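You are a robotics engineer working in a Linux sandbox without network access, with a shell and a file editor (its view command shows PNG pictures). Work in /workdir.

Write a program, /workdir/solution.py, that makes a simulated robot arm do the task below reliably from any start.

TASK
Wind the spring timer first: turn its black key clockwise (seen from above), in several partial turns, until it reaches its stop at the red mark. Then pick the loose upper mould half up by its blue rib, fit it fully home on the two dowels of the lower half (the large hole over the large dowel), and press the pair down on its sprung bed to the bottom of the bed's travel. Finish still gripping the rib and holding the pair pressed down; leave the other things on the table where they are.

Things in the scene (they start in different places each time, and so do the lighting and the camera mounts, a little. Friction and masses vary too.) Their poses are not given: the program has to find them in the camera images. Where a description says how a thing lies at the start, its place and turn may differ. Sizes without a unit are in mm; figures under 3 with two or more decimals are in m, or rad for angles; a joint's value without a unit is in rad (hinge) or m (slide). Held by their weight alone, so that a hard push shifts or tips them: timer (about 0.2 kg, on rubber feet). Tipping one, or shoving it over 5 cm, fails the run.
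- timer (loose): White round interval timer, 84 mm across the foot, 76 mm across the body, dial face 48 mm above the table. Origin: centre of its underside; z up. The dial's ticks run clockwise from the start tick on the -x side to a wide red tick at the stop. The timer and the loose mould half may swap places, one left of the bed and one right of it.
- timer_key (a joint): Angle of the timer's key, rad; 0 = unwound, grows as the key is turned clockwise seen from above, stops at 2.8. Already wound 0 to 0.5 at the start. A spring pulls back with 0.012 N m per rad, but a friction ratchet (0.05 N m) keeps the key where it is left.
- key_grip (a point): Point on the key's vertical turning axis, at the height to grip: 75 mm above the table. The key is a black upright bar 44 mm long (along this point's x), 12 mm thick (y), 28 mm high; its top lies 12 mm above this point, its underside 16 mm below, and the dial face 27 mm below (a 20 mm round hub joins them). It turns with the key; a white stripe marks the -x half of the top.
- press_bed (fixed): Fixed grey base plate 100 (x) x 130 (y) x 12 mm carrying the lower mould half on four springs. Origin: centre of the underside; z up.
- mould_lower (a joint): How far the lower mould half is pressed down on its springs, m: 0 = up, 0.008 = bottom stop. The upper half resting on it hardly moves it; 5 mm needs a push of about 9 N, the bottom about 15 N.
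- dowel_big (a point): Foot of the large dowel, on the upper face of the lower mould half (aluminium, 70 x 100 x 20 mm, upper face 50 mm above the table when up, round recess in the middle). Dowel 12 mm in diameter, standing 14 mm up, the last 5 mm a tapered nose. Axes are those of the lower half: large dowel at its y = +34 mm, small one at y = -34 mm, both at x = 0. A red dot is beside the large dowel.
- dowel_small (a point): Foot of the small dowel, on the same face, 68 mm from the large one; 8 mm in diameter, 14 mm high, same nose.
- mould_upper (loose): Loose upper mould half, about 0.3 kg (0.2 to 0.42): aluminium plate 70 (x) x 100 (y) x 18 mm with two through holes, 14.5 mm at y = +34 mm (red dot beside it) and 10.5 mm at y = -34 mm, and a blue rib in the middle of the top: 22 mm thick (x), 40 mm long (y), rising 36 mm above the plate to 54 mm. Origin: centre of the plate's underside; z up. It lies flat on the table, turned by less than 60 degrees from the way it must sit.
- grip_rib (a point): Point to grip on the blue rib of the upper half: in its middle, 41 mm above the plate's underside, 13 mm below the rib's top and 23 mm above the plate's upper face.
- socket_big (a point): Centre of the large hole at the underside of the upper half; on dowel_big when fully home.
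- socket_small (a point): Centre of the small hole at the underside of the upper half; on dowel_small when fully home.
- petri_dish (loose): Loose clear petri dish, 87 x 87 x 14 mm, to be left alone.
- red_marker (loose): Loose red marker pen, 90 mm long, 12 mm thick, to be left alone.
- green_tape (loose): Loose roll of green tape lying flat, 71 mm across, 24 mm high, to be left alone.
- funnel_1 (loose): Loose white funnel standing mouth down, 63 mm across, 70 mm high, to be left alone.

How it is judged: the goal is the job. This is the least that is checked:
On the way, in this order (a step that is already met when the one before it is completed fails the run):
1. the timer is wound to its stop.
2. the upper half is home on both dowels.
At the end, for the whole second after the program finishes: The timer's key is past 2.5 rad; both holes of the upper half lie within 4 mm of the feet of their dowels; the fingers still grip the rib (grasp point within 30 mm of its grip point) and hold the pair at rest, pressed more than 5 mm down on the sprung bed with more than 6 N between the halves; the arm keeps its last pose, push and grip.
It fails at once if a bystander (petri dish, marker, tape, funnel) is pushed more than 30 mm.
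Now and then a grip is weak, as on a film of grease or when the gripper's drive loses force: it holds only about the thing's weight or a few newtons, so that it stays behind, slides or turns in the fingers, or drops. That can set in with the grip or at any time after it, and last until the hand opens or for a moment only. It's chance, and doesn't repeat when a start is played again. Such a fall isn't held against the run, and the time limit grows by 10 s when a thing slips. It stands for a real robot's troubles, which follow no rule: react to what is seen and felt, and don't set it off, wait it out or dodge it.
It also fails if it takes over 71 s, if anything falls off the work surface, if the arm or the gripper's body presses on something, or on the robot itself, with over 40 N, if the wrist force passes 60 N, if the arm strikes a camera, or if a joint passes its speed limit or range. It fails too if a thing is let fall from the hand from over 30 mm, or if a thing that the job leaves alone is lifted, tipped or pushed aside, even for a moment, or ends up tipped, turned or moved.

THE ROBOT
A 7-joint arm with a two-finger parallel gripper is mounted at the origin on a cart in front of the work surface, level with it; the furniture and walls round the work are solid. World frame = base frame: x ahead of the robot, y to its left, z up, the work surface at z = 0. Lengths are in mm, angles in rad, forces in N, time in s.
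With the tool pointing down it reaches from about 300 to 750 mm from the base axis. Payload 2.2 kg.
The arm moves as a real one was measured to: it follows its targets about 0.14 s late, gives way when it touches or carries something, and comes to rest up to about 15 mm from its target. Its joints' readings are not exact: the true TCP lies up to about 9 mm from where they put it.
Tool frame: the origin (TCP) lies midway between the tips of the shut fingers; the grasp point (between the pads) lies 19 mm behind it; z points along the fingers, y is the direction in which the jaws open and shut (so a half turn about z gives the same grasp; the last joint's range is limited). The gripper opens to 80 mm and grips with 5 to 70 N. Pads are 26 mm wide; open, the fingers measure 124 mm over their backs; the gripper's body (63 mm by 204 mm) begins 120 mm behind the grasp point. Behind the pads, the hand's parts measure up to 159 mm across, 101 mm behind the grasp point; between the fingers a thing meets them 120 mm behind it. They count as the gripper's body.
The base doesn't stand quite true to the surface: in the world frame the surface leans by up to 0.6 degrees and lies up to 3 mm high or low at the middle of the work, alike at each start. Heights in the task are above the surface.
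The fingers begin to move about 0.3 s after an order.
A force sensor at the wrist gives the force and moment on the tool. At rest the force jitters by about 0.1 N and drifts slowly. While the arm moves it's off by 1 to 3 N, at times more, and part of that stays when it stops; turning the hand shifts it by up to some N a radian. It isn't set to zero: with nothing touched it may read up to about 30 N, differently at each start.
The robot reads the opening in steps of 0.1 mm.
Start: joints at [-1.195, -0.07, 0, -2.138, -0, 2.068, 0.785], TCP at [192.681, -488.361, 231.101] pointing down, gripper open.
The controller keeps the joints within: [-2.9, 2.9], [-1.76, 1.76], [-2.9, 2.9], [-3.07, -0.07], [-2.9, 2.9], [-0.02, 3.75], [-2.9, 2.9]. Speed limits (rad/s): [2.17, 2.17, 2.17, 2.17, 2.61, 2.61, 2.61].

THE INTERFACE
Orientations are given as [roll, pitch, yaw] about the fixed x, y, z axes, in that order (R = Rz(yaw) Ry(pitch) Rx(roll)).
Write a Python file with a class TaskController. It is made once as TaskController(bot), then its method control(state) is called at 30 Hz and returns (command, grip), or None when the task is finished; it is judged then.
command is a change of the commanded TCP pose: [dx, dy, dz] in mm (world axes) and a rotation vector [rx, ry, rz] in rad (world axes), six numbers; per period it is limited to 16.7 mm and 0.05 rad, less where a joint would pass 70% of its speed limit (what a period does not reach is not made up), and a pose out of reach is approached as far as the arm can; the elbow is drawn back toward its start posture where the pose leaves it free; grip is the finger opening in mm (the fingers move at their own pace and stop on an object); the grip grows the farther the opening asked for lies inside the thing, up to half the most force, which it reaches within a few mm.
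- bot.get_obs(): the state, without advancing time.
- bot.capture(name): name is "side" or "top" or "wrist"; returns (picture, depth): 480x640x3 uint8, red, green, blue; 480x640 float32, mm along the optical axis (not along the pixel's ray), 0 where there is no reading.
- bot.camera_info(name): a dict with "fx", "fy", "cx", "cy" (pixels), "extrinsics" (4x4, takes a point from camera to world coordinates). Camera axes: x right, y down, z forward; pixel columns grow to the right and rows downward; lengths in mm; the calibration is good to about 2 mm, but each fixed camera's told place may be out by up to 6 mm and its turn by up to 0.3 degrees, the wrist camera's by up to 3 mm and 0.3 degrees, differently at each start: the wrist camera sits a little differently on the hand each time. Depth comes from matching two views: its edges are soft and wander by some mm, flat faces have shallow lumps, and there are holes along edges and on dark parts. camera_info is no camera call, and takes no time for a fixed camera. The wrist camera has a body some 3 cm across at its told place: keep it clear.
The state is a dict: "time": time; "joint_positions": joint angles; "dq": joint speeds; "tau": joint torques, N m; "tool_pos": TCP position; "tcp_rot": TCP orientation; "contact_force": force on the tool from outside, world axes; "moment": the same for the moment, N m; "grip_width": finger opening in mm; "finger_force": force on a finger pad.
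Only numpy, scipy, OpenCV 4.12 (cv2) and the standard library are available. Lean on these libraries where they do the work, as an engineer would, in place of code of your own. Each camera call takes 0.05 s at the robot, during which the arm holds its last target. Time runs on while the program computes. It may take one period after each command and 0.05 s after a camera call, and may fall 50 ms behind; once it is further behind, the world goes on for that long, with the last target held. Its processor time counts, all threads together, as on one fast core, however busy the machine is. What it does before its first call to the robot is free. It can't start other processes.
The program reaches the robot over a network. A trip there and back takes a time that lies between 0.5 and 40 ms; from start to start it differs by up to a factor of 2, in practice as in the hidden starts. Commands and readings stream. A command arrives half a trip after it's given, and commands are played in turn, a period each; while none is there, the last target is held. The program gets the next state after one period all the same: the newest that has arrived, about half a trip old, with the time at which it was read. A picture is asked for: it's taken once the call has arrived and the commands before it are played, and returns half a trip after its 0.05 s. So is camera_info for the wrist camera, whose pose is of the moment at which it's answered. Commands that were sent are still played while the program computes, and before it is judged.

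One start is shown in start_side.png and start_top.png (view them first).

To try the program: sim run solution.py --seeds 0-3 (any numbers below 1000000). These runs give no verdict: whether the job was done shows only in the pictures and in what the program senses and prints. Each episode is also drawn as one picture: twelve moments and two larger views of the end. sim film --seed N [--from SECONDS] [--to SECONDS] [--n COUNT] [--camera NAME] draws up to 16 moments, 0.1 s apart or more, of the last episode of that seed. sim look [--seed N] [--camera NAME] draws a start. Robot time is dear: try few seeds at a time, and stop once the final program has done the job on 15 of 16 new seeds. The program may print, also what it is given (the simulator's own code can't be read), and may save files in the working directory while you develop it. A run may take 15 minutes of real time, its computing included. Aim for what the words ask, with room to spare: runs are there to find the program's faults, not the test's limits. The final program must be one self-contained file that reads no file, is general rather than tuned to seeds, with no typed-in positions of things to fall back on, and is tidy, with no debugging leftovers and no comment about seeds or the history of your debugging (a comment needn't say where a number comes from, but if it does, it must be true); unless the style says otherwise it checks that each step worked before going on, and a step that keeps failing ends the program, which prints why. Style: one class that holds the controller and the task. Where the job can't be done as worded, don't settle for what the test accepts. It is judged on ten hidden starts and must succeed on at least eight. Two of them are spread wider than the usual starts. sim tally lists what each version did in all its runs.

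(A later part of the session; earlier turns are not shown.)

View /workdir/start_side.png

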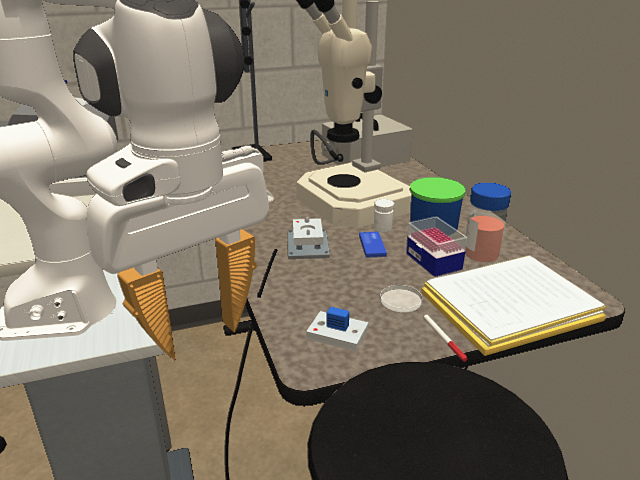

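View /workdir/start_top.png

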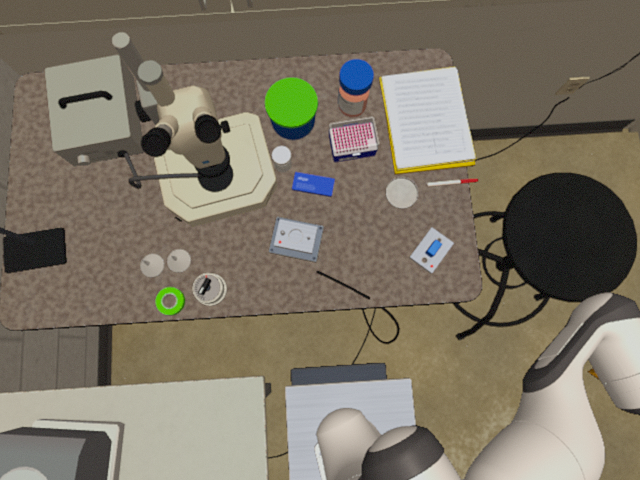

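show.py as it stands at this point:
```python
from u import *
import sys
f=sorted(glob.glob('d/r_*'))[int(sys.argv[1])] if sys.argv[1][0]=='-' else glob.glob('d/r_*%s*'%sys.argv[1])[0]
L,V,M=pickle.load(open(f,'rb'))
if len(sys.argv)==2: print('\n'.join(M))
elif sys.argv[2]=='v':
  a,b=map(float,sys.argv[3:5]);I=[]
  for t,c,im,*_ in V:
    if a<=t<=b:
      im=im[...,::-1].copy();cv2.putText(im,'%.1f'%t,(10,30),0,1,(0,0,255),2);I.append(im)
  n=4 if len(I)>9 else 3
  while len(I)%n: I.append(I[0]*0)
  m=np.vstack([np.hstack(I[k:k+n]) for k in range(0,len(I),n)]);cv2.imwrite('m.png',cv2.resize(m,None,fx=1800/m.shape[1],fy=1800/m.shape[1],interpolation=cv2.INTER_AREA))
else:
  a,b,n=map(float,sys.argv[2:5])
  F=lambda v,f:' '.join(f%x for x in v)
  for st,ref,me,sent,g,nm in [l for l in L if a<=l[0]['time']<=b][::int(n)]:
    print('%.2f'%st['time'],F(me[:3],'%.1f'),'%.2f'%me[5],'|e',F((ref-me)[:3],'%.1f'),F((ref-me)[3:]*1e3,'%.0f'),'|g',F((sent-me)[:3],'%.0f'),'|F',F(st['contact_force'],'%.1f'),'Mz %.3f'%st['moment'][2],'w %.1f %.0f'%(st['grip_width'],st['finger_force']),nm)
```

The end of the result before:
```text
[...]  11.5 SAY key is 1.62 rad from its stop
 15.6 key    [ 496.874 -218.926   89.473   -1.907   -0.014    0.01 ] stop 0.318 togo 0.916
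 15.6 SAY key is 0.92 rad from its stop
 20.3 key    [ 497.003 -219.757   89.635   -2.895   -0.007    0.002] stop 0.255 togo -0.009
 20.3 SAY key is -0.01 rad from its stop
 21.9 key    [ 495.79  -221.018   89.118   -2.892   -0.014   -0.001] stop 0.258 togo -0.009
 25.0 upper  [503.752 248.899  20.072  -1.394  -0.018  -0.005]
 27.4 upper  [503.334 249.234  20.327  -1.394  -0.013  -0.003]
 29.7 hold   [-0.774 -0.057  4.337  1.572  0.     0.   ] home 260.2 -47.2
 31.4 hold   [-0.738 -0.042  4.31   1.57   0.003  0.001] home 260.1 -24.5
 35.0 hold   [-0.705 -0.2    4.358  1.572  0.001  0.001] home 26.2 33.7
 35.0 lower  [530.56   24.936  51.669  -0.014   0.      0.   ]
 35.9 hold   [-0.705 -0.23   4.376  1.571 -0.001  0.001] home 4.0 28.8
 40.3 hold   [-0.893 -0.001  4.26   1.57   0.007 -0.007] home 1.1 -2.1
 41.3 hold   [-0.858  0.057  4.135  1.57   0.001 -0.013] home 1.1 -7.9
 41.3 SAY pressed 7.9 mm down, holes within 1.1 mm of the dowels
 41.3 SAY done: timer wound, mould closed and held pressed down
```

```bash
cd /workdir; python3 show.py -1 11.4 16 4; echo; python3 show.py -1 25 42 4; python3 show.py -1 v 15 42
```

View /workdir/m.png

View /workdir/pics/film_5_1.png

```text
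11.41 499.5 -218.5 62.2 2.05 |e -1.1 0.2 -2.4 -2 -3 9 |g 3 0 -1 |F -6.1 4.1 -2.1 Mz 0.089 w 28.3 0 turn_key/open_hand
11.54 500.1 -218.2 62.3 2.05 |e -1.7 -0.1 -2.5 -1 -2 8 |g 1 -0 -4 |F -6.5 3.9 -1.8 Mz 0.081 w 41.1 0 turn_key/move
11.74 501.1 -217.5 61.2 2.05 |e -3.7 -0.3 -2.6 -5 1 3 |g -2 -1 -4 |F -6.1 4.0 -1.9 Mz 0.086 w 43.9 0 turn_key/move
11.88 500.6 -217.3 59.6 2.06 |e -3.4 -0.4 -1.3 -6 2 3 |g -4 -2 -2 |F -6.5 3.8 -1.8 Mz 0.085 w 44.0 0 turn_key/settle
12.01 499.0 -217.1 57.8 2.06 |e -1.8 -0.6 0.5 -5 1 -1 |g -3 -3 -0 |F -6.0 3.6 -2.0 Mz 0.087 w 44.0 0 turn_key/settle
12.14 498.1 -217.4 57.0 2.06 |e -0.9 -0.3 1.3 -1 -1 -5 |g -2 -3 1 |F -6.4 4.1 -2.0 Mz 0.091 w 44.0 0 turn_key/settle
12.28 498.2 -217.5 57.0 2.06 |e -1.0 -0.2 1.3 -1 -0 -6 |g -2 -2 1 |F -6.3 4.0 -1.8 Mz 0.095 w 44.0 0 turn_key/close_hand
12.41 498.2 -217.6 57.0 2.06 |e -1.0 -0.1 1.2 -1 -0 -6 |g -2 -2 1 |F -6.5 4.0 -1.7 Mz 0.086 w 44.0 0 turn_key/close_hand
12.54 498.2 -217.6 57.0 2.06 |e -1.0 -0.1 1.2 -0 -0 -6 |g -2 -2 1 |F -6.5 4.0 -1.7 Mz 0.085 w 43.3 0 turn_key/close_hand
12.68 498.3 -217.4 57.0 2.06 |e -1.1 -0.3 1.2 -0 -0 -7 |g -2 -3 1 |F -6.4 4.2 -1.4 Mz 0.092 w 32.3 0 turn_key/close_hand
12.81 498.3 -217.3 57.0 2.07 |e -1.1 -0.4 1.3 -0 -1 -8 |g -2 -3 1 |F -7.6 3.5 -1.6 Mz 0.090 w 19.2 1 turn_key/close_hand
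12.94 498.3 -217.3 57.0 2.07 |e -1.1 -0.4 1.3 0 -1 -8 |g -2 -3 1 |F -6.5 4.0 -2.0 Mz 0.080 w 14.2 35 turn_key/close_hand
13.07 498.3 -217.3 56.9 2.07 |e 0.0 -0.0 -4.6 0 -0 -0 |g -3 -3 -5 |F -6.9 4.1 -0.8 Mz 0.077 w 14.2 35 turn_key/push
13.21 498.3 -217.3 56.7 2.07 |e -0.0 0.0 -9.4 1 1 -0 |g -3 -3 -9 |F -8.7 5.1 5.2 Mz 0.095 w 14.3 35 turn_key/push
13.34 498.3 -217.3 56.6 2.07 |e -0.0 0.0 -11.7 1 1 -0 |g -3 -3 -12 |F -9.2 5.3 7.2 Mz 0.089 w 14.3 35 turn_key/push
13.47 498.3 -217.3 56.6 2.07 |e -0.0 0.0 -11.7 1 1 -2 |g -3 -3 -12 |F -9.4 5.3 7.8 Mz 0.094 w 14.3 35 turn_key/move
13.61 498.3 -217.3 56.6 2.07 |e -0.0 0.0 -11.7 1 1 -27 |g -3 -3 -12 |F -9.1 5.5 7.9 Mz 0.089 w 14.3 35 turn_key/move
13.74 498.3 -217.4 56.6 2.05 |e -0.0 0.1 -11.7 0 1 -93 |g -3 -3 -12 |F -8.8 5.8 7.9 Mz 0.163 w 14.3 35 turn_key/move
13.88 498.3 -217.4 56.6 1.99 |e 0.0 0.1 -11.7 0 1 -158 |g -3 -3 -12 |F -8.5 5.9 7.8 Mz 0.173 w 14.3 35 turn_key/move
14.01 498.3 -217.4 56.6 1.89 |e 0.0 0.1 -11.7 0 1 -190 |g -3 -3 -12 |F -7.9 6.5 7.7 Mz 0.172 w 14.3 35 turn_key/move
14.14 498.3 -217.5 56.6 1.75 |e 0.0 0.2 -11.7 1 1 -195 |g -3 -3 -12 |F -7.3 8.2 7.9 Mz 0.168 w 14.3 35 turn_key/move
14.28 498.2 -217.7 56.6 1.61 |e 0.1 0.4 -11.8 3 0 -188 |g -3 -2 -12 |F -4.9 7.2 5.4 Mz 0.182 w 14.3 35 turn_key/move
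14.41 498.1 -218.0 56.7 1.47 |e 0.2 0.7 -11.8 4 0 -152 |g -3 -2 -12 |F -3.2 7.5 4.3 Mz 0.167 w 14.2 35 turn_key/move
14.54 497.9 -218.5 56.7 1.35 |e 0.4 1.2 -11.8 1 1 -85 |g -2 -2 -12 |F -2.4 7.3 4.0 Mz 0.142 w 14.2 35 turn_key/move
14.68 497.6 -219.2 56.7 1.28 |e 0.7 1.9 -11.8 1 1 -22 |g -2 -1 -12 |F -1.7 6.9 4.0 Mz 0.145 w 14.2 35 turn_key/move
14.81 497.6 -219.3 56.7 1.25 |e 0.7 2.0 -11.8 1 1 5 |g -2 -1 -12 |F -1.9 6.7 4.1 Mz 0.161 w 14.2 35 turn_key/wait
14.94 497.6 -219.3 56.7 1.25 |e 0.7 2.0 -11.8 1 1 9 |g -2 -1 -12 |F -2.1 7.0 4.3 Mz 0.172 w 14.2 35 turn_key/wait
15.07 497.7 -219.4 56.8 1.24 |e -0.1 0.1 -0.2 -0 -0 2 |g -3 -3 -0 |F -1.9 6.4 0.8 Mz 0.141 w 14.2 35 turn_key/open_hand
15.21 497.5 -219.7 56.8 1.24 |e 0.1 0.4 -0.2 -0 -0 7 |g -3 -2 -1 |F -2.1 6.1 0.6 Mz 0.120 w 14.2 35 turn_key/open_hand
15.34 497.5 -219.7 56.8 1.24 |e 0.1 0.4 -0.2 -0 -0 7 |g -2 -2 -1 |F -2.0 6.0 -0.2 Mz 0.110 w 17.3 5 turn_key/open_hand
15.47 496.8 -219.3 56.5 1.24 |e 0.8 0.0 0.1 -1 -3 7 |g -1 -2 -1 |F -2.3 5.4 -1.8 Mz 0.092 w 29.2 0 turn_key/open_hand
15.61 496.8 -219.3 56.5 1.24 |e 0.8 0.0 0.2 -1 -3 7 |g -0 -2 -0 |F -2.3 5.5 -1.9 Mz 0.086 w 41.5 0 turn_key/move
15.89 496.9 -218.9 56.5 1.24 |e 0.5 -0.3 1.6 -1 0 -2 |g 0 -3 1 |F -2.6 5.5 -2.1 Mz 0.085 w 44.0 0 turn_key/move

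25.14 498.2 244.0 112.1 0.17 |e 1.3 2.0 -0.7 3 -3 2 |g -5 2 6 |F 2.8 2.6 -1.7 Mz 0.049 w 80.0 0 pick_upper/move
25.27 498.1 244.5 112.0 0.17 |e 3.5 3.1 -25.6 6 -13 4 |g -2 3 -18 |F 2.6 2.7 -1.2 Mz 0.053 w 80.0 0 pick_upper/move
25.41 500.2 246.2 105.2 0.17 |e 2.7 2.4 -35.1 -1 -3 5 |g -3 3 -34 |F 2.8 2.4 0.2 Mz 0.045 w 80.0 0 pick_upper/move
25.54 497.9 247.2 84.2 0.17 |e 4.9 1.4 -14.5 -7 -1 4 |g 3 2 -22 |F 1.9 1.9 -3.0 Mz 0.050 w 71.5 0 pick_upper/move
25.68 496.7 248.2 64.9 0.17 |e 6.3 0.5 -1.6 -9 -9 3 |g 7 1 -0 |F 2.7 2.3 -3.3 Mz 0.049 w 58.5 0 pick_upper/move
25.81 497.2 247.4 58.1 0.18 |e 6.0 1.3 -7.1 -4 -9 -2 |g 12 3 -1 |F 1.8 2.7 -2.6 Mz 0.048 w 50.6 0 pick_upper/move
25.94 501.1 248.1 57.8 0.18 |e 2.3 0.7 -18.5 -3 1 -7 |g 8 3 -18 |F 2.7 2.5 -0.8 Mz 0.051 w 50.0 0 pick_upper/move
26.07 502.6 248.6 50.2 0.19 |e 0.8 0.2 -15.1 -3 5 -9 |g 6 2 -20 |F 3.1 2.5 -0.9 Mz 0.035 w 50.0 0 pick_upper/move
26.21 501.5 248.1 36.7 0.19 |e 1.9 0.7 -1.6 -0 -2 -9 |g 8 3 -4 |F 2.9 2.8 -2.6 Mz 0.060 w 50.0 0 pick_upper/settle
26.34 502.2 248.1 29.3 0.18 |e 1.3 0.7 5.8 2 -6 -3 |g 9 4 8 |F 2.5 2.7 -3.0 Mz 0.043 w 50.0 0 pick_upper/settle
26.48 505.5 249.6 30.9 0.18 |e -2.1 -0.8 4.2 1 -1 -2 |g 3 2 8 |F 2.2 2.8 -2.0 Mz 0.045 w 50.0 0 pick_upper/settle
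26.61 507.5 250.7 32.3 0.18 |e -4.0 -1.9 2.7 1 3 -2 |g -1 -0 7 |F 2.4 2.7 -1.7 Mz 0.041 w 50.0 0 pick_upper/settle
26.74 507.7 250.3 32.3 0.18 |e -4.2 -1.5 2.8 2 4 -2 |g -6 -1 10 |F 2.2 2.3 -1.6 Mz 0.046 w 50.0 0 pick_upper/settle
26.88 508.0 250.0 32.8 0.18 |e -4.5 -1.2 2.3 2 5 -1 |g -12 -2 12 |F 2.1 2.5 -1.8 Mz 0.044 w 50.0 0 pick_upper/settle
27.01 507.0 250.0 34.4 0.18 |e -3.6 -1.2 0.7 3 4 -2 |g -14 -3 10 |F 2.5 2.8 -1.8 Mz 0.040 w 50.0 0 pick_upper/settle
27.14 504.3 249.2 35.4 0.17 |e -0.8 -0.4 -0.3 2 1 2 |g -11 -3 8 |F 2.2 2.3 -1.8 Mz 0.040 w 50.0 0 pick_upper/settle
27.27 503.0 247.9 35.7 0.17 |e 0.5 0.9 -0.6 2 -0 6 |g -9 -0 7 |F 2.4 2.5 -2.0 Mz 0.047 w 50.0 0 pick_upper/settle
27.54 502.7 248.0 35.5 0.17 |e 0.8 0.8 -0.5 1 -1 8 |g -8 0 7 |F 2.4 2.5 -1.9 Mz 0.045 w 50.0 0 pick_upper/move
27.68 502.5 248.3 35.5 0.17 |e 0.9 0.6 -3.5 1 0 7 |g -6 0 3 |F 2.4 2.4 -1.8 Mz 0.042 w 50.0 0 pick_upper/move
27.81 502.0 248.2 35.2 0.17 |e 1.3 0.9 -7.9 1 2 4 |g -5 1 -3 |F 2.1 2.6 -1.5 Mz 0.055 w 50.0 0 pick_upper/move
27.94 500.6 247.5 33.8 0.18 |e 2.7 1.7 -8.5 1 0 1 |g -2 3 -7 |F 2.2 2.6 -1.7 Mz 0.051 w 50.0 0 pick_upper/move
28.07 500.2 247.5 30.9 0.18 |e 3.1 1.7 -5.6 -0 1 0 |g 1 5 -6 |F 2.7 2.5 -1.6 Mz 0.040 w 50.0 0 pick_upper/settle
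28.21 499.9 247.8 26.9 0.18 |e 3.4 1.4 -1.6 -0 -0 -0 |g 5 6 -2 |F 2.4 2.9 -2.1 Mz 0.056 w 50.0 0 pick_upper/settle
28.34 499.8 247.9 24.8 0.18 |e 3.5 1.3 0.5 1 -1 -0 |g 8 8 2 |F 2.5 2.3 -2.1 Mz 0.052 w 50.0 0 pick_upper/settle
28.48 501.9 249.2 25.7 0.18 |e 1.3 0.0 -0.4 -1 2 0 |g 5 6 0 |F 2.6 2.4 -1.4 Mz 0.040 w 50.0 0 pick_upper/settle
28.61 503.9 250.0 26.7 0.18 |e -0.6 -0.8 -1.4 -2 5 0 |g 2 5 -2 |F 2.5 2.4 -1.7 Mz 0.045 w 50.0 0 pick_upper/settle
28.74 504.0 249.7 26.1 0.18 |e -0.7 -0.5 -0.8 -1 4 0 |g 1 4 -2 |F 2.2 2.6 -1.9 Mz 0.050 w 50.0 0 pick_upper/settle
28.88 503.6 249.4 24.9 0.18 |e -0.3 -0.2 0.5 -1 2 0 |g 2 5 0 |F 2.2 2.6 -1.9 Mz 0.049 w 50.0 0 pick_upper/settle
29.01 503.7 249.3 24.4 0.18 |e -0.4 -0.1 0.9 -1 1 0 |g 2 5 1 |F 2.5 2.8 -2.0 Mz 0.051 w 50.0 0 pick_upper/close_hand
29.14 504.0 249.4 24.7 0.18 |e -0.8 -0.2 0.6 -1 1 0 |g 1 5 0 |F 2.6 2.9 -2.0 Mz 0.055 w 50.0 0 pick_upper/close_hand
29.27 504.1 249.6 24.8 0.18 |e -0.8 -0.3 0.6 -1 1 -0 |g 1 4 0 |F 2.5 2.9 -1.9 Mz 0.049 w 50.0 0 pick_upper/close_hand
29.41 504.1 249.6 24.7 0.18 |e -0.8 -0.4 0.6 -1 1 -0 |g 1 4 0 |F 2.4 2.9 -2.0 Mz 0.050 w 41.5 0 pick_upper/close_hand
29.54 504.1 249.6 24.7 0.18 |e -0.8 -0.4 0.6 -1 1 -0 |g 1 4 0 |F 2.5 2.8 -1.9 Mz 0.054 w 28.5 0 pick_upper/close_hand
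29.68 504.0 249.6 24.7 0.18 |e -0.8 -0.3 0.6 -1 1 0 |g 1 4 0 |F 2.4 2.7 -2.0 Mz 0.043 w 20.0 35 pick_upper/close_hand
29.93 504.1 249.6 24.7 0.18 |e -0.0 -0.0 0.5 0 0 0 |g 2 5 0 |F 2.1 2.5 -1.7 Mz 0.051 w 20.0 35 carry_to_bed/move
30.07 504.1 249.6 24.7 0.18 |e -0.0 -0.0 7.3 0 -0 0 |g 2 5 7 |F 2.5 2.8 -3.3 Mz 0.047 w 20.0 35 carry_to_bed/move
30.20 503.6 249.3 25.1 0.18 |e 0.4 0.2 16.6 2 -4 -0 |g 3 5 20 |F 2.1 2.7 -5.4 Mz 0.046 w 20.0 35 carry_to_bed/move
30.33 505.1 250.0 28.2 0.18 |e -1.0 -0.5 18.4 3 -7 0 |g 1 4 29 |F 2.5 2.5 -5.3 Mz 0.046 w 20.0 35 carry_to_bed/move
30.47 508.0 251.5 36.4 0.18 |e -4.0 -1.9 10.3 0 -4 0 |g -5 2 25 |F 3.1 2.6 -5.0 Mz 0.043 w 20.0 35 carry_to_bed/settle
30.60 509.2 252.0 45.2 0.18 |e -5.1 -2.4 1.5 -1 1 -0 |g -9 -1 14 |F 2.8 2.6 -4.1 Mz 0.051 w 20.0 35 carry_to_bed/settle
30.73 508.7 252.0 48.7 0.18 |e -4.7 -2.4 -2.0 -1 2 -0 |g -13 -4 8 |F 2.7 3.2 -4.1 Mz 0.060 w 20.0 35 carry_to_bed/settle
30.87 504.7 249.7 45.9 0.18 |e -0.6 -0.2 0.8 2 -5 -0 |g -8 -1 11 |F 1.9 2.1 -4.8 Mz 0.048 w 20.0 35 carry_to_bed/settle
31.00 501.9 247.8 43.7 0.18 |e 2.1 1.8 3.0 5 -10 0 |g -3 3 16 |F 2.2 2.1 -5.0 Mz 0.035 w 20.0 35 carry_to_bed/settle
31.13 502.7 248.3 44.7 0.18 |e 1.3 1.3 2.1 3 -7 0 |g -3 3 16 |F 2.3 2.4 -5.1 Mz 0.046 w 20.0 35 carry_to_bed/settle
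31.27 504.4 249.6 46.9 0.18 |e -0.4 -0.1 -0.2 -0 -1 -0 |g -6 1 13 |F 2.7 2.6 -4.3 Mz 0.049 w 20.0 35 carry_to_bed/settle
31.40 504.1 249.7 47.6 0.18 |e -0.1 -0.2 -0.9 -1 0 -1 |g -6 1 11 |F 2.2 2.3 -4.4 Mz 0.042 w 20.0 35 carry_to_bed/carry/move
31.60 503.2 249.0 46.9 0.18 |e 0.9 0.5 2.7 1 -1 -0 |g -4 2 15 |F 1.9 2.4 -4.8 Mz 0.039 w 20.0 35 carry_to_bed/carry/move
31.73 503.6 249.0 47.6 0.18 |e 0.5 0.5 16.6 -0 0 0 |g -4 3 29 |F 1.6 2.2 -5.1 Mz 0.045 w 20.0 35 carry_to_bed/carry/move
31.87 505.0 249.7 54.3 0.18 |e -1.0 -0.1 29.7 -2 6 0 |g -6 2 46 |F 2.7 2.6 -5.5 Mz 0.051 w 20.0 35 carry_to_bed/carry/move
32.00 503.5 248.7 71.7 0.18 |e 0.6 0.9 29.3 1 3 1 |g -4 3 50 |F 1.7 2.1 -6.0 Mz 0.048 w 20.0 35 carry_to_bed/carry/move
32.13 503.5 248.9 97.0 0.18 |e 0.5 0.7 9.3 1 3 1 |g -3 4 28 |F 2.1 2.1 -4.3 Mz 0.036 w 20.0 35 carry_to_bed/carry/move
32.27 503.9 249.7 114.1 0.18 |e 0.1 -0.2 -7.8 -4 9 0 |g -4 3 4 |F 1.5 2.4 -2.6 Mz 0.044 w 20.0 35 carry_to_bed/carry/move
32.40 502.9 249.3 115.3 0.18 |e 1.3 -1.7 -9.0 -3 7 10 |g -2 1 -1 |F 2.3 2.8 -4.6 Mz 0.040 w 20.0 35 carry_to_bed/carry/move
32.53 501.7 247.5 111.2 0.19 |e 3.5 -10.0 -4.9 1 1 57 |g 2 -6 2 |F 1.9 2.7 -5.0 Mz 0.035 w 20.0 35 carry_to_bed/carry/move
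32.67 502.7 242.2 107.9 0.23 |e 4.5 -26.1 -1.6 4 -3 132 |g 4 -24 6 |F 2.0 3.8 -5.0 Mz 0.031 w 20.0 35 carry_to_bed/carry/move
32.80 506.4 228.3 105.8 0.33 |e 3.4 -40.1 0.5 5 -7 190 |g 2 -42 9 |F 1.4 5.7 -4.0 Mz 0.042 w 20.0 35 carry_to_bed/carry/move
32.93 512.9 201.1 102.5 0.47 |e -0.4 -41.8 3.8 2 -10 211 |g -4 -46 15 |F 1.4 5.4 -3.8 Mz 0.056 w 20.0 35 carry_to_bed/carry/move
33.07 517.8 165.0 101.8 0.63 |e -2.5 -34.6 4.6 1 -8 214 |g -10 -36 19 |F 0.8 4.0 -5.2 Mz 0.061 w 20.0 35 carry_to_bed/carry/move
33.20 518.4 132.9 104.7 0.79 |e -0.4 -31.4 1.6 -0 -1 213 |g -8 -29 16 |F 0.8 4.0 -5.0 Mz 0.064 w 20.0 35 carry_to_bed/carry/move
33.33 516.5 107.4 108.3 0.95 |e 4.2 -34.9 -1.9 -2 2 208 |g -2 -33 10 |F -0.7 4.8 -3.8 Mz 0.058 w 20.0 35 carry_to_bed/carry/move
33.47 517.1 81.5 109.1 1.12 |e 6.3 -37.7 -2.8 -2 2 203 |g 3 -38 7 |F -1.3 6.6 -4.6 Mz 0.085 w 20.0 35 carry_to_bed/carry/move
33.60 520.0 51.7 108.4 1.28 |e 5.8 -33.5 -2.1 -1 2 185 |g 3 -34 7 |F -2.6 6.1 -5.4 Mz 0.091 w 20.0 35 carry_to_bed/carry/move
33.73 522.1 22.5 108.5 1.42 |e 5.2 -20.2 -2.2 -1 4 129 |g 4 -19 4 |F -3.6 5.0 -4.8 Mz 0.085 w 20.0 35 carry_to_bed/carry/move
33.87 522.5 2.2 108.4 1.53 |e 5.3 -5.1 -2.1 -1 4 52 |g 7 -2 2 |F -3.7 4.1 -4.3 Mz 0.093 w 20.0 35 carry_to_bed/carry/move
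34.00 522.0 -4.8 106.9 1.58 |e 5.9 1.5 -0.6 -1 1 2 |g 12 5 4 |F -4.2 3.7 -4.5 Mz 0.098 w 20.0 35 carry_to_bed/carry/move
34.13 523.2 -3.5 105.3 1.60 |e 4.6 0.2 1.0 -0 -1 -12 |g 14 4 6 |F -4.6 5.1 -5.0 Mz 0.095 w 20.0 35 fit_on_dowels/settle
34.27 527.1 -1.4 105.3 1.60 |e 0.7 -2.0 1.0 1 1 -17 |g 9 -0 7 |F -4.4 5.5 -4.7 Mz 0.107 w 20.0 35 fit_on_dowels/settle
34.40 529.4 -1.6 105.7 1.60 |e -1.5 -1.7 0.6 0 3 -16 |g 5 -2 8 |F -4.3 5.5 -4.9 Mz 0.101 w 20.0 35 fit_on_dowels/settle
34.53 529.7 -3.7 105.9 1.59 |e -1.8 0.4 0.4 -1 4 -10 |g 4 1 8 |F -4.0 5.4 -4.5 Mz 0.089 w 20.0 35 fit_on_dowels/settle
34.67 528.8 -4.9 105.7 1.59 |e -0.9 1.6 0.6 -1 1 -8 |g 4 4 9 |F -4.4 5.0 -4.6 Mz 0.096 w 20.0 35 fit_on_dowels/settle
34.80 528.3 -3.7 105.7 1.59 |e -0.5 0.4 0.6 -2 -1 -4 |g 4 3 9 |F -4.1 4.9 -4.6 Mz 0.086 w 20.0 35 fit_on_dowels/settle
34.93 528.6 -1.9 105.9 1.58 |e -0.7 -1.4 0.4 -2 -1 -1 |g 3 -0 10 |F -3.9 5.1 -4.5 Mz 0.083 w 20.0 35 fit_on_dowels/settle
35.19 528.6 -2.2 105.9 1.58 |e -0.7 -1.1 0.4 -3 -1 2 |g 2 -1 10 |F -4.2 5.3 -4.5 Mz 0.094 w 20.0 35 fit_on_dowels/move
35.33 528.6 -2.6 105.9 1.58 |e -0.5 1.8 0.1 -3 -1 0 |g 2 2 10 |F -4.1 5.1 -4.5 Mz 0.093 w 20.0 35 fit_on_dowels/move
35.46 528.6 -0.8 105.8 1.58 |e 0.3 8.4 -1.1 -4 -0 -6 |g 2 8 10 |F -4.1 5.0 -4.3 Mz 0.094 w 20.0 35 fit_on_dowels/move
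35.59 528.5 5.3 105.8 1.57 |e 1.4 11.8 -2.5 -6 -0 -9 |g 3 11 7 |F -4.2 4.8 -4.6 Mz 0.092 w 20.0 35 fit_on_dowels/move
35.73 528.3 14.5 105.7 1.57 |e 2.3 9.8 -3.5 -5 -1 -7 |g 6 9 4 |F -4.2 4.9 -4.4 Mz 0.087 w 20.0 35 fit_on_dowels/move
35.86 527.7 22.9 105.0 1.56 |e 3.0 2.7 -3.0 -2 -2 -1 |g 9 2 2 |F -3.8 6.3 -4.5 Mz 0.089 w 20.0 35 fit_on_dowels/move
36.13 527.5 26.9 101.0 1.56 |e 3.3 -1.2 1.0 -0 -6 2 |g 11 -3 8 |F -4.0 5.1 -4.8 Mz 0.092 w 20.0 35 fit_on_dowels/move
36.27 528.8 26.8 101.3 1.56 |e 2.0 -1.2 -0.2 -0 -4 1 |g 10 -4 7 |F -4.3 5.4 -4.5 Mz 0.096 w 20.0 35 fit_on_dowels/move
36.40 530.4 26.8 102.1 1.56 |e 0.4 -1.2 -3.6 -0 0 0 |g 8 -5 3 |F -3.8 5.1 -4.5 Mz 0.085 w 20.0 35 fit_on_dowels/move
36.53 530.7 26.7 101.2 1.56 |e 0.1 -1.0 -5.9 -0 1 0 |g 8 -6 -1 |F -3.9 5.5 -4.6 Mz 0.087 w 20.0 35 fit_on_dowels/move
36.67 531.2 26.1 98.0 1.56 |e -0.4 -0.5 -5.5 -0 0 1 |g 7 -6 -1 |F -4.0 5.2 -4.0 Mz 0.079 w 20.0 35 fit_on_dowels/move
36.80 531.5 25.7 93.4 1.56 |e -0.7 -0.0 -2.3 0 -1 1 |g 6 -5 2 |F -4.3 5.3 -5.5 Mz 0.090 w 20.0 35 fit_on_dowels/move
36.93 531.7 25.6 90.3 1.56 |e -0.9 0.0 0.7 1 -2 1 |g 5 -5 6 |F -3.9 5.4 -4.8 Mz 0.088 w 20.0 35 fit_on_dowels/move
37.07 532.1 25.6 89.9 1.56 |e -1.3 0.0 1.1 1 -1 1 |g 3 -5 7 |F -3.9 5.3 -4.5 Mz 0.083 w 20.0 35 fit_on_dowels/settle
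37.20 532.4 25.6 90.0 1.56 |e -1.6 0.0 1.0 1 -0 1 |g 1 -5 9 |F -3.9 5.3 -4.7 Mz 0.089 w 20.0 35 fit_on_dowels/settle
37.33 532.4 25.5 90.0 1.56 |e -1.6 0.1 1.0 1 -0 1 |g -1 -5 10 |F -3.9 5.4 -4.6 Mz 0.084 w 20.0 35 fit_on_dowels/settle
37.47 532.4 25.4 90.0 1.56 |e -1.6 0.3 1.0 1 -0 1 |g -3 -5 11 |F -3.9 5.3 -4.6 Mz 0.077 w 20.0 35 fit_on_dowels/settle
37.60 532.4 25.4 90.0 1.56 |e -1.6 0.3 1.0 1 -0 1 |g -5 -4 12 |F -3.8 5.4 -4.7 Mz 0.089 w 20.0 35 fit_on_dowels/settle
37.73 532.3 25.4 90.0 1.56 |e -1.5 0.3 1.1 1 -0 1 |g -6 -4 14 |F -3.7 5.6 -4.8 Mz 0.078 w 20.0 35 fit_on_dowels/settle
37.87 531.5 25.3 90.2 1.56 |e -0.7 0.3 0.8 1 -0 1 |g -6 -3 14 |F -4.0 5.4 -4.8 Mz 0.090 w 20.0 35 fit_on_dowels/settle
38.00 531.1 25.4 91.2 1.56 |e -0.3 0.3 -0.2 0 1 1 |g -5 -3 13 |F -4.0 5.5 -4.7 Mz 0.082 w 20.0 35 fit_on_dowels/settle
38.13 530.9 25.6 91.9 1.56 |e -0.1 0.1 -0.8 0 2 1 |g -5 -3 12 |F -3.8 5.4 -4.6 Mz 0.091 w 20.0 35 fit_on_dowels/descend
38.27 530.7 25.9 91.7 1.56 |e 0.1 -0.2 -0.8 0 1 0 |g -5 -4 11 |F -3.5 5.5 -4.8 Mz 0.080 w 20.0 35 fit_on_dowels/descend
38.40 530.3 25.9 91.4 1.56 |e 0.5 -0.2 -1.4 0 1 0 |g -4 -4 10 |F -3.6 5.1 -4.8 Mz 0.081 w 20.0 35 fit_on_dowels/descend
38.53 529.9 25.5 91.1 1.56 |e 0.9 0.1 -3.1 0 0 1 |g -2 -4 7 |F -3.6 5.3 -4.6 Mz 0.081 w 20.0 35 fit_on_dowels/descend
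38.67 529.2 25.3 90.6 1.56 |e 1.6 0.4 -5.1 0 -1 1 |g -1 -3 4 |F -3.7 5.6 -4.4 Mz 0.083 w 20.0 35 fit_on_dowels/descend
38.80 528.1 25.5 89.4 1.56 |e 2.7 0.1 -6.5 0 -2 1 |g 2 -3 0 |F -3.6 5.4 -4.2 Mz 0.078 w 20.0 35 fit_on_dowels/descend
38.93 527.9 25.9 87.5 1.56 |e 2.9 -0.3 -7.1 -0 1 0 |g 5 -4 -2 |F -4.0 5.7 -4.6 Mz 0.087 w 20.0 35 fit_on_dowels/descend
39.07 528.8 25.9 84.3 1.56 |e 2.0 -0.3 -6.5 -0 3 0 |g 6 -4 -2 |F -3.6 5.8 -4.1 Mz 0.113 w 20.0 35 fit_on_dowels/descend
39.20 529.5 25.7 79.9 1.56 |e 1.3 -0.0 -4.8 0 4 1 |g 6 -4 -1 |F -3.4 6.0 -4.5 Mz 0.108 w 20.0 35 fit_on_dowels/descend
39.33 529.5 25.9 75.9 1.56 |e 1.3 -0.2 -3.3 0 2 0 |g 7 -4 1 |F -3.3 6.4 -4.6 Mz 0.117 w 20.0 35 fit_on_dowels/descend
39.47 530.0 25.8 74.5 1.56 |e 0.8 -0.2 -4.0 1 1 0 |g 7 -5 -1 |F -4.8 6.0 -1.4 Mz 0.087 w 20.0 35 fit_on_dowels/descend
39.60 530.6 25.2 74.5 1.56 |e 0.2 0.4 -5.1 1 1 1 |g 7 -4 -5 |F -4.5 6.0 -0.7 Mz 0.098 w 20.0 35 fit_on_dowels/descend
39.73 530.6 25.2 73.6 1.56 |e 0.2 0.4 -4.5 0 0 0 |g 7 -3 -6 |F -5.1 6.0 0.7 Mz 0.087 w 20.1 35 fit_on_dowels/descend
39.87 530.7 25.3 72.9 1.56 |e 0.1 0.4 -3.8 0 0 0 |g 7 -3 -7 |F -5.7 5.4 1.7 Mz 0.084 w 20.1 35 fit_on_dowels/descend
40.00 530.9 25.3 72.5 1.56 |e -0.1 0.3 -3.5 0 0 -0 |g 7 -2 -10 |F -6.0 5.4 2.2 Mz 0.092 w 20.1 35 fit_on_dowels/descend
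40.13 531.2 25.5 71.6 1.56 |e -0.4 0.1 -2.6 0 1 -0 |g 6 -3 -8 |F -6.2 5.4 3.7 Mz 0.085 w 20.1 35 fit_on_dowels/descend/wait
40.27 531.3 25.6 71.6 1.56 |e -0.5 0.1 -2.5 0 1 -0 |g 6 -3 -8 |F -6.4 5.4 3.7 Mz 0.103 w 20.1 35 fit_on_dowels/descend/wait
40.47 531.3 25.6 71.5 1.56 |e 0.0 -0.0 -8.5 0 1 -0 |g 6 -3 -14 |F -6.4 5.4 4.0 Mz 0.102 w 20.1 35 press/push
40.60 531.3 25.6 70.4 1.56 |e 0.1 -0.0 -13.3 0 1 -0 |g 6 -3 -18 |F -6.7 5.5 6.0 Mz 0.086 w 20.2 35 press/push
40.73 531.3 25.6 68.4 1.56 |e 0.1 -0.0 -17.3 0 -0 -0 |g 6 -3 -22 |F -8.3 5.2 9.0 Mz 0.103 w 20.2 35 press/push
40.87 531.3 25.6 66.7 1.56 |e 0.0 -0.1 -21.6 0 -0 -0 |g 6 -3 -27 |F -9.6 5.5 12.2 Mz 0.111 w 20.2 35 press/push
41.00 531.3 25.7 65.8 1.56 |e 0.0 -0.1 -23.0 0 -1 -0 |g 6 -3 -28 |F -11.4 5.3 17.2 Mz 0.103 w 20.2 35 press/push
41.13 531.3 25.7 65.8 1.56 |e 0.0 -0.1 -23.8 0 -1 -0 |g 6 -3 -29 |F -11.6 5.4 17.5 Mz 0.120 w 20.2 35 press/push
41.27 531.3 25.6 65.8 1.56 |e 0.0 -0.1 -24.4 0 -1 -0 |g 6 -3 -29 |F -11.9 5.5 17.7 Mz 0.126 w 20.2 35 press/push
```

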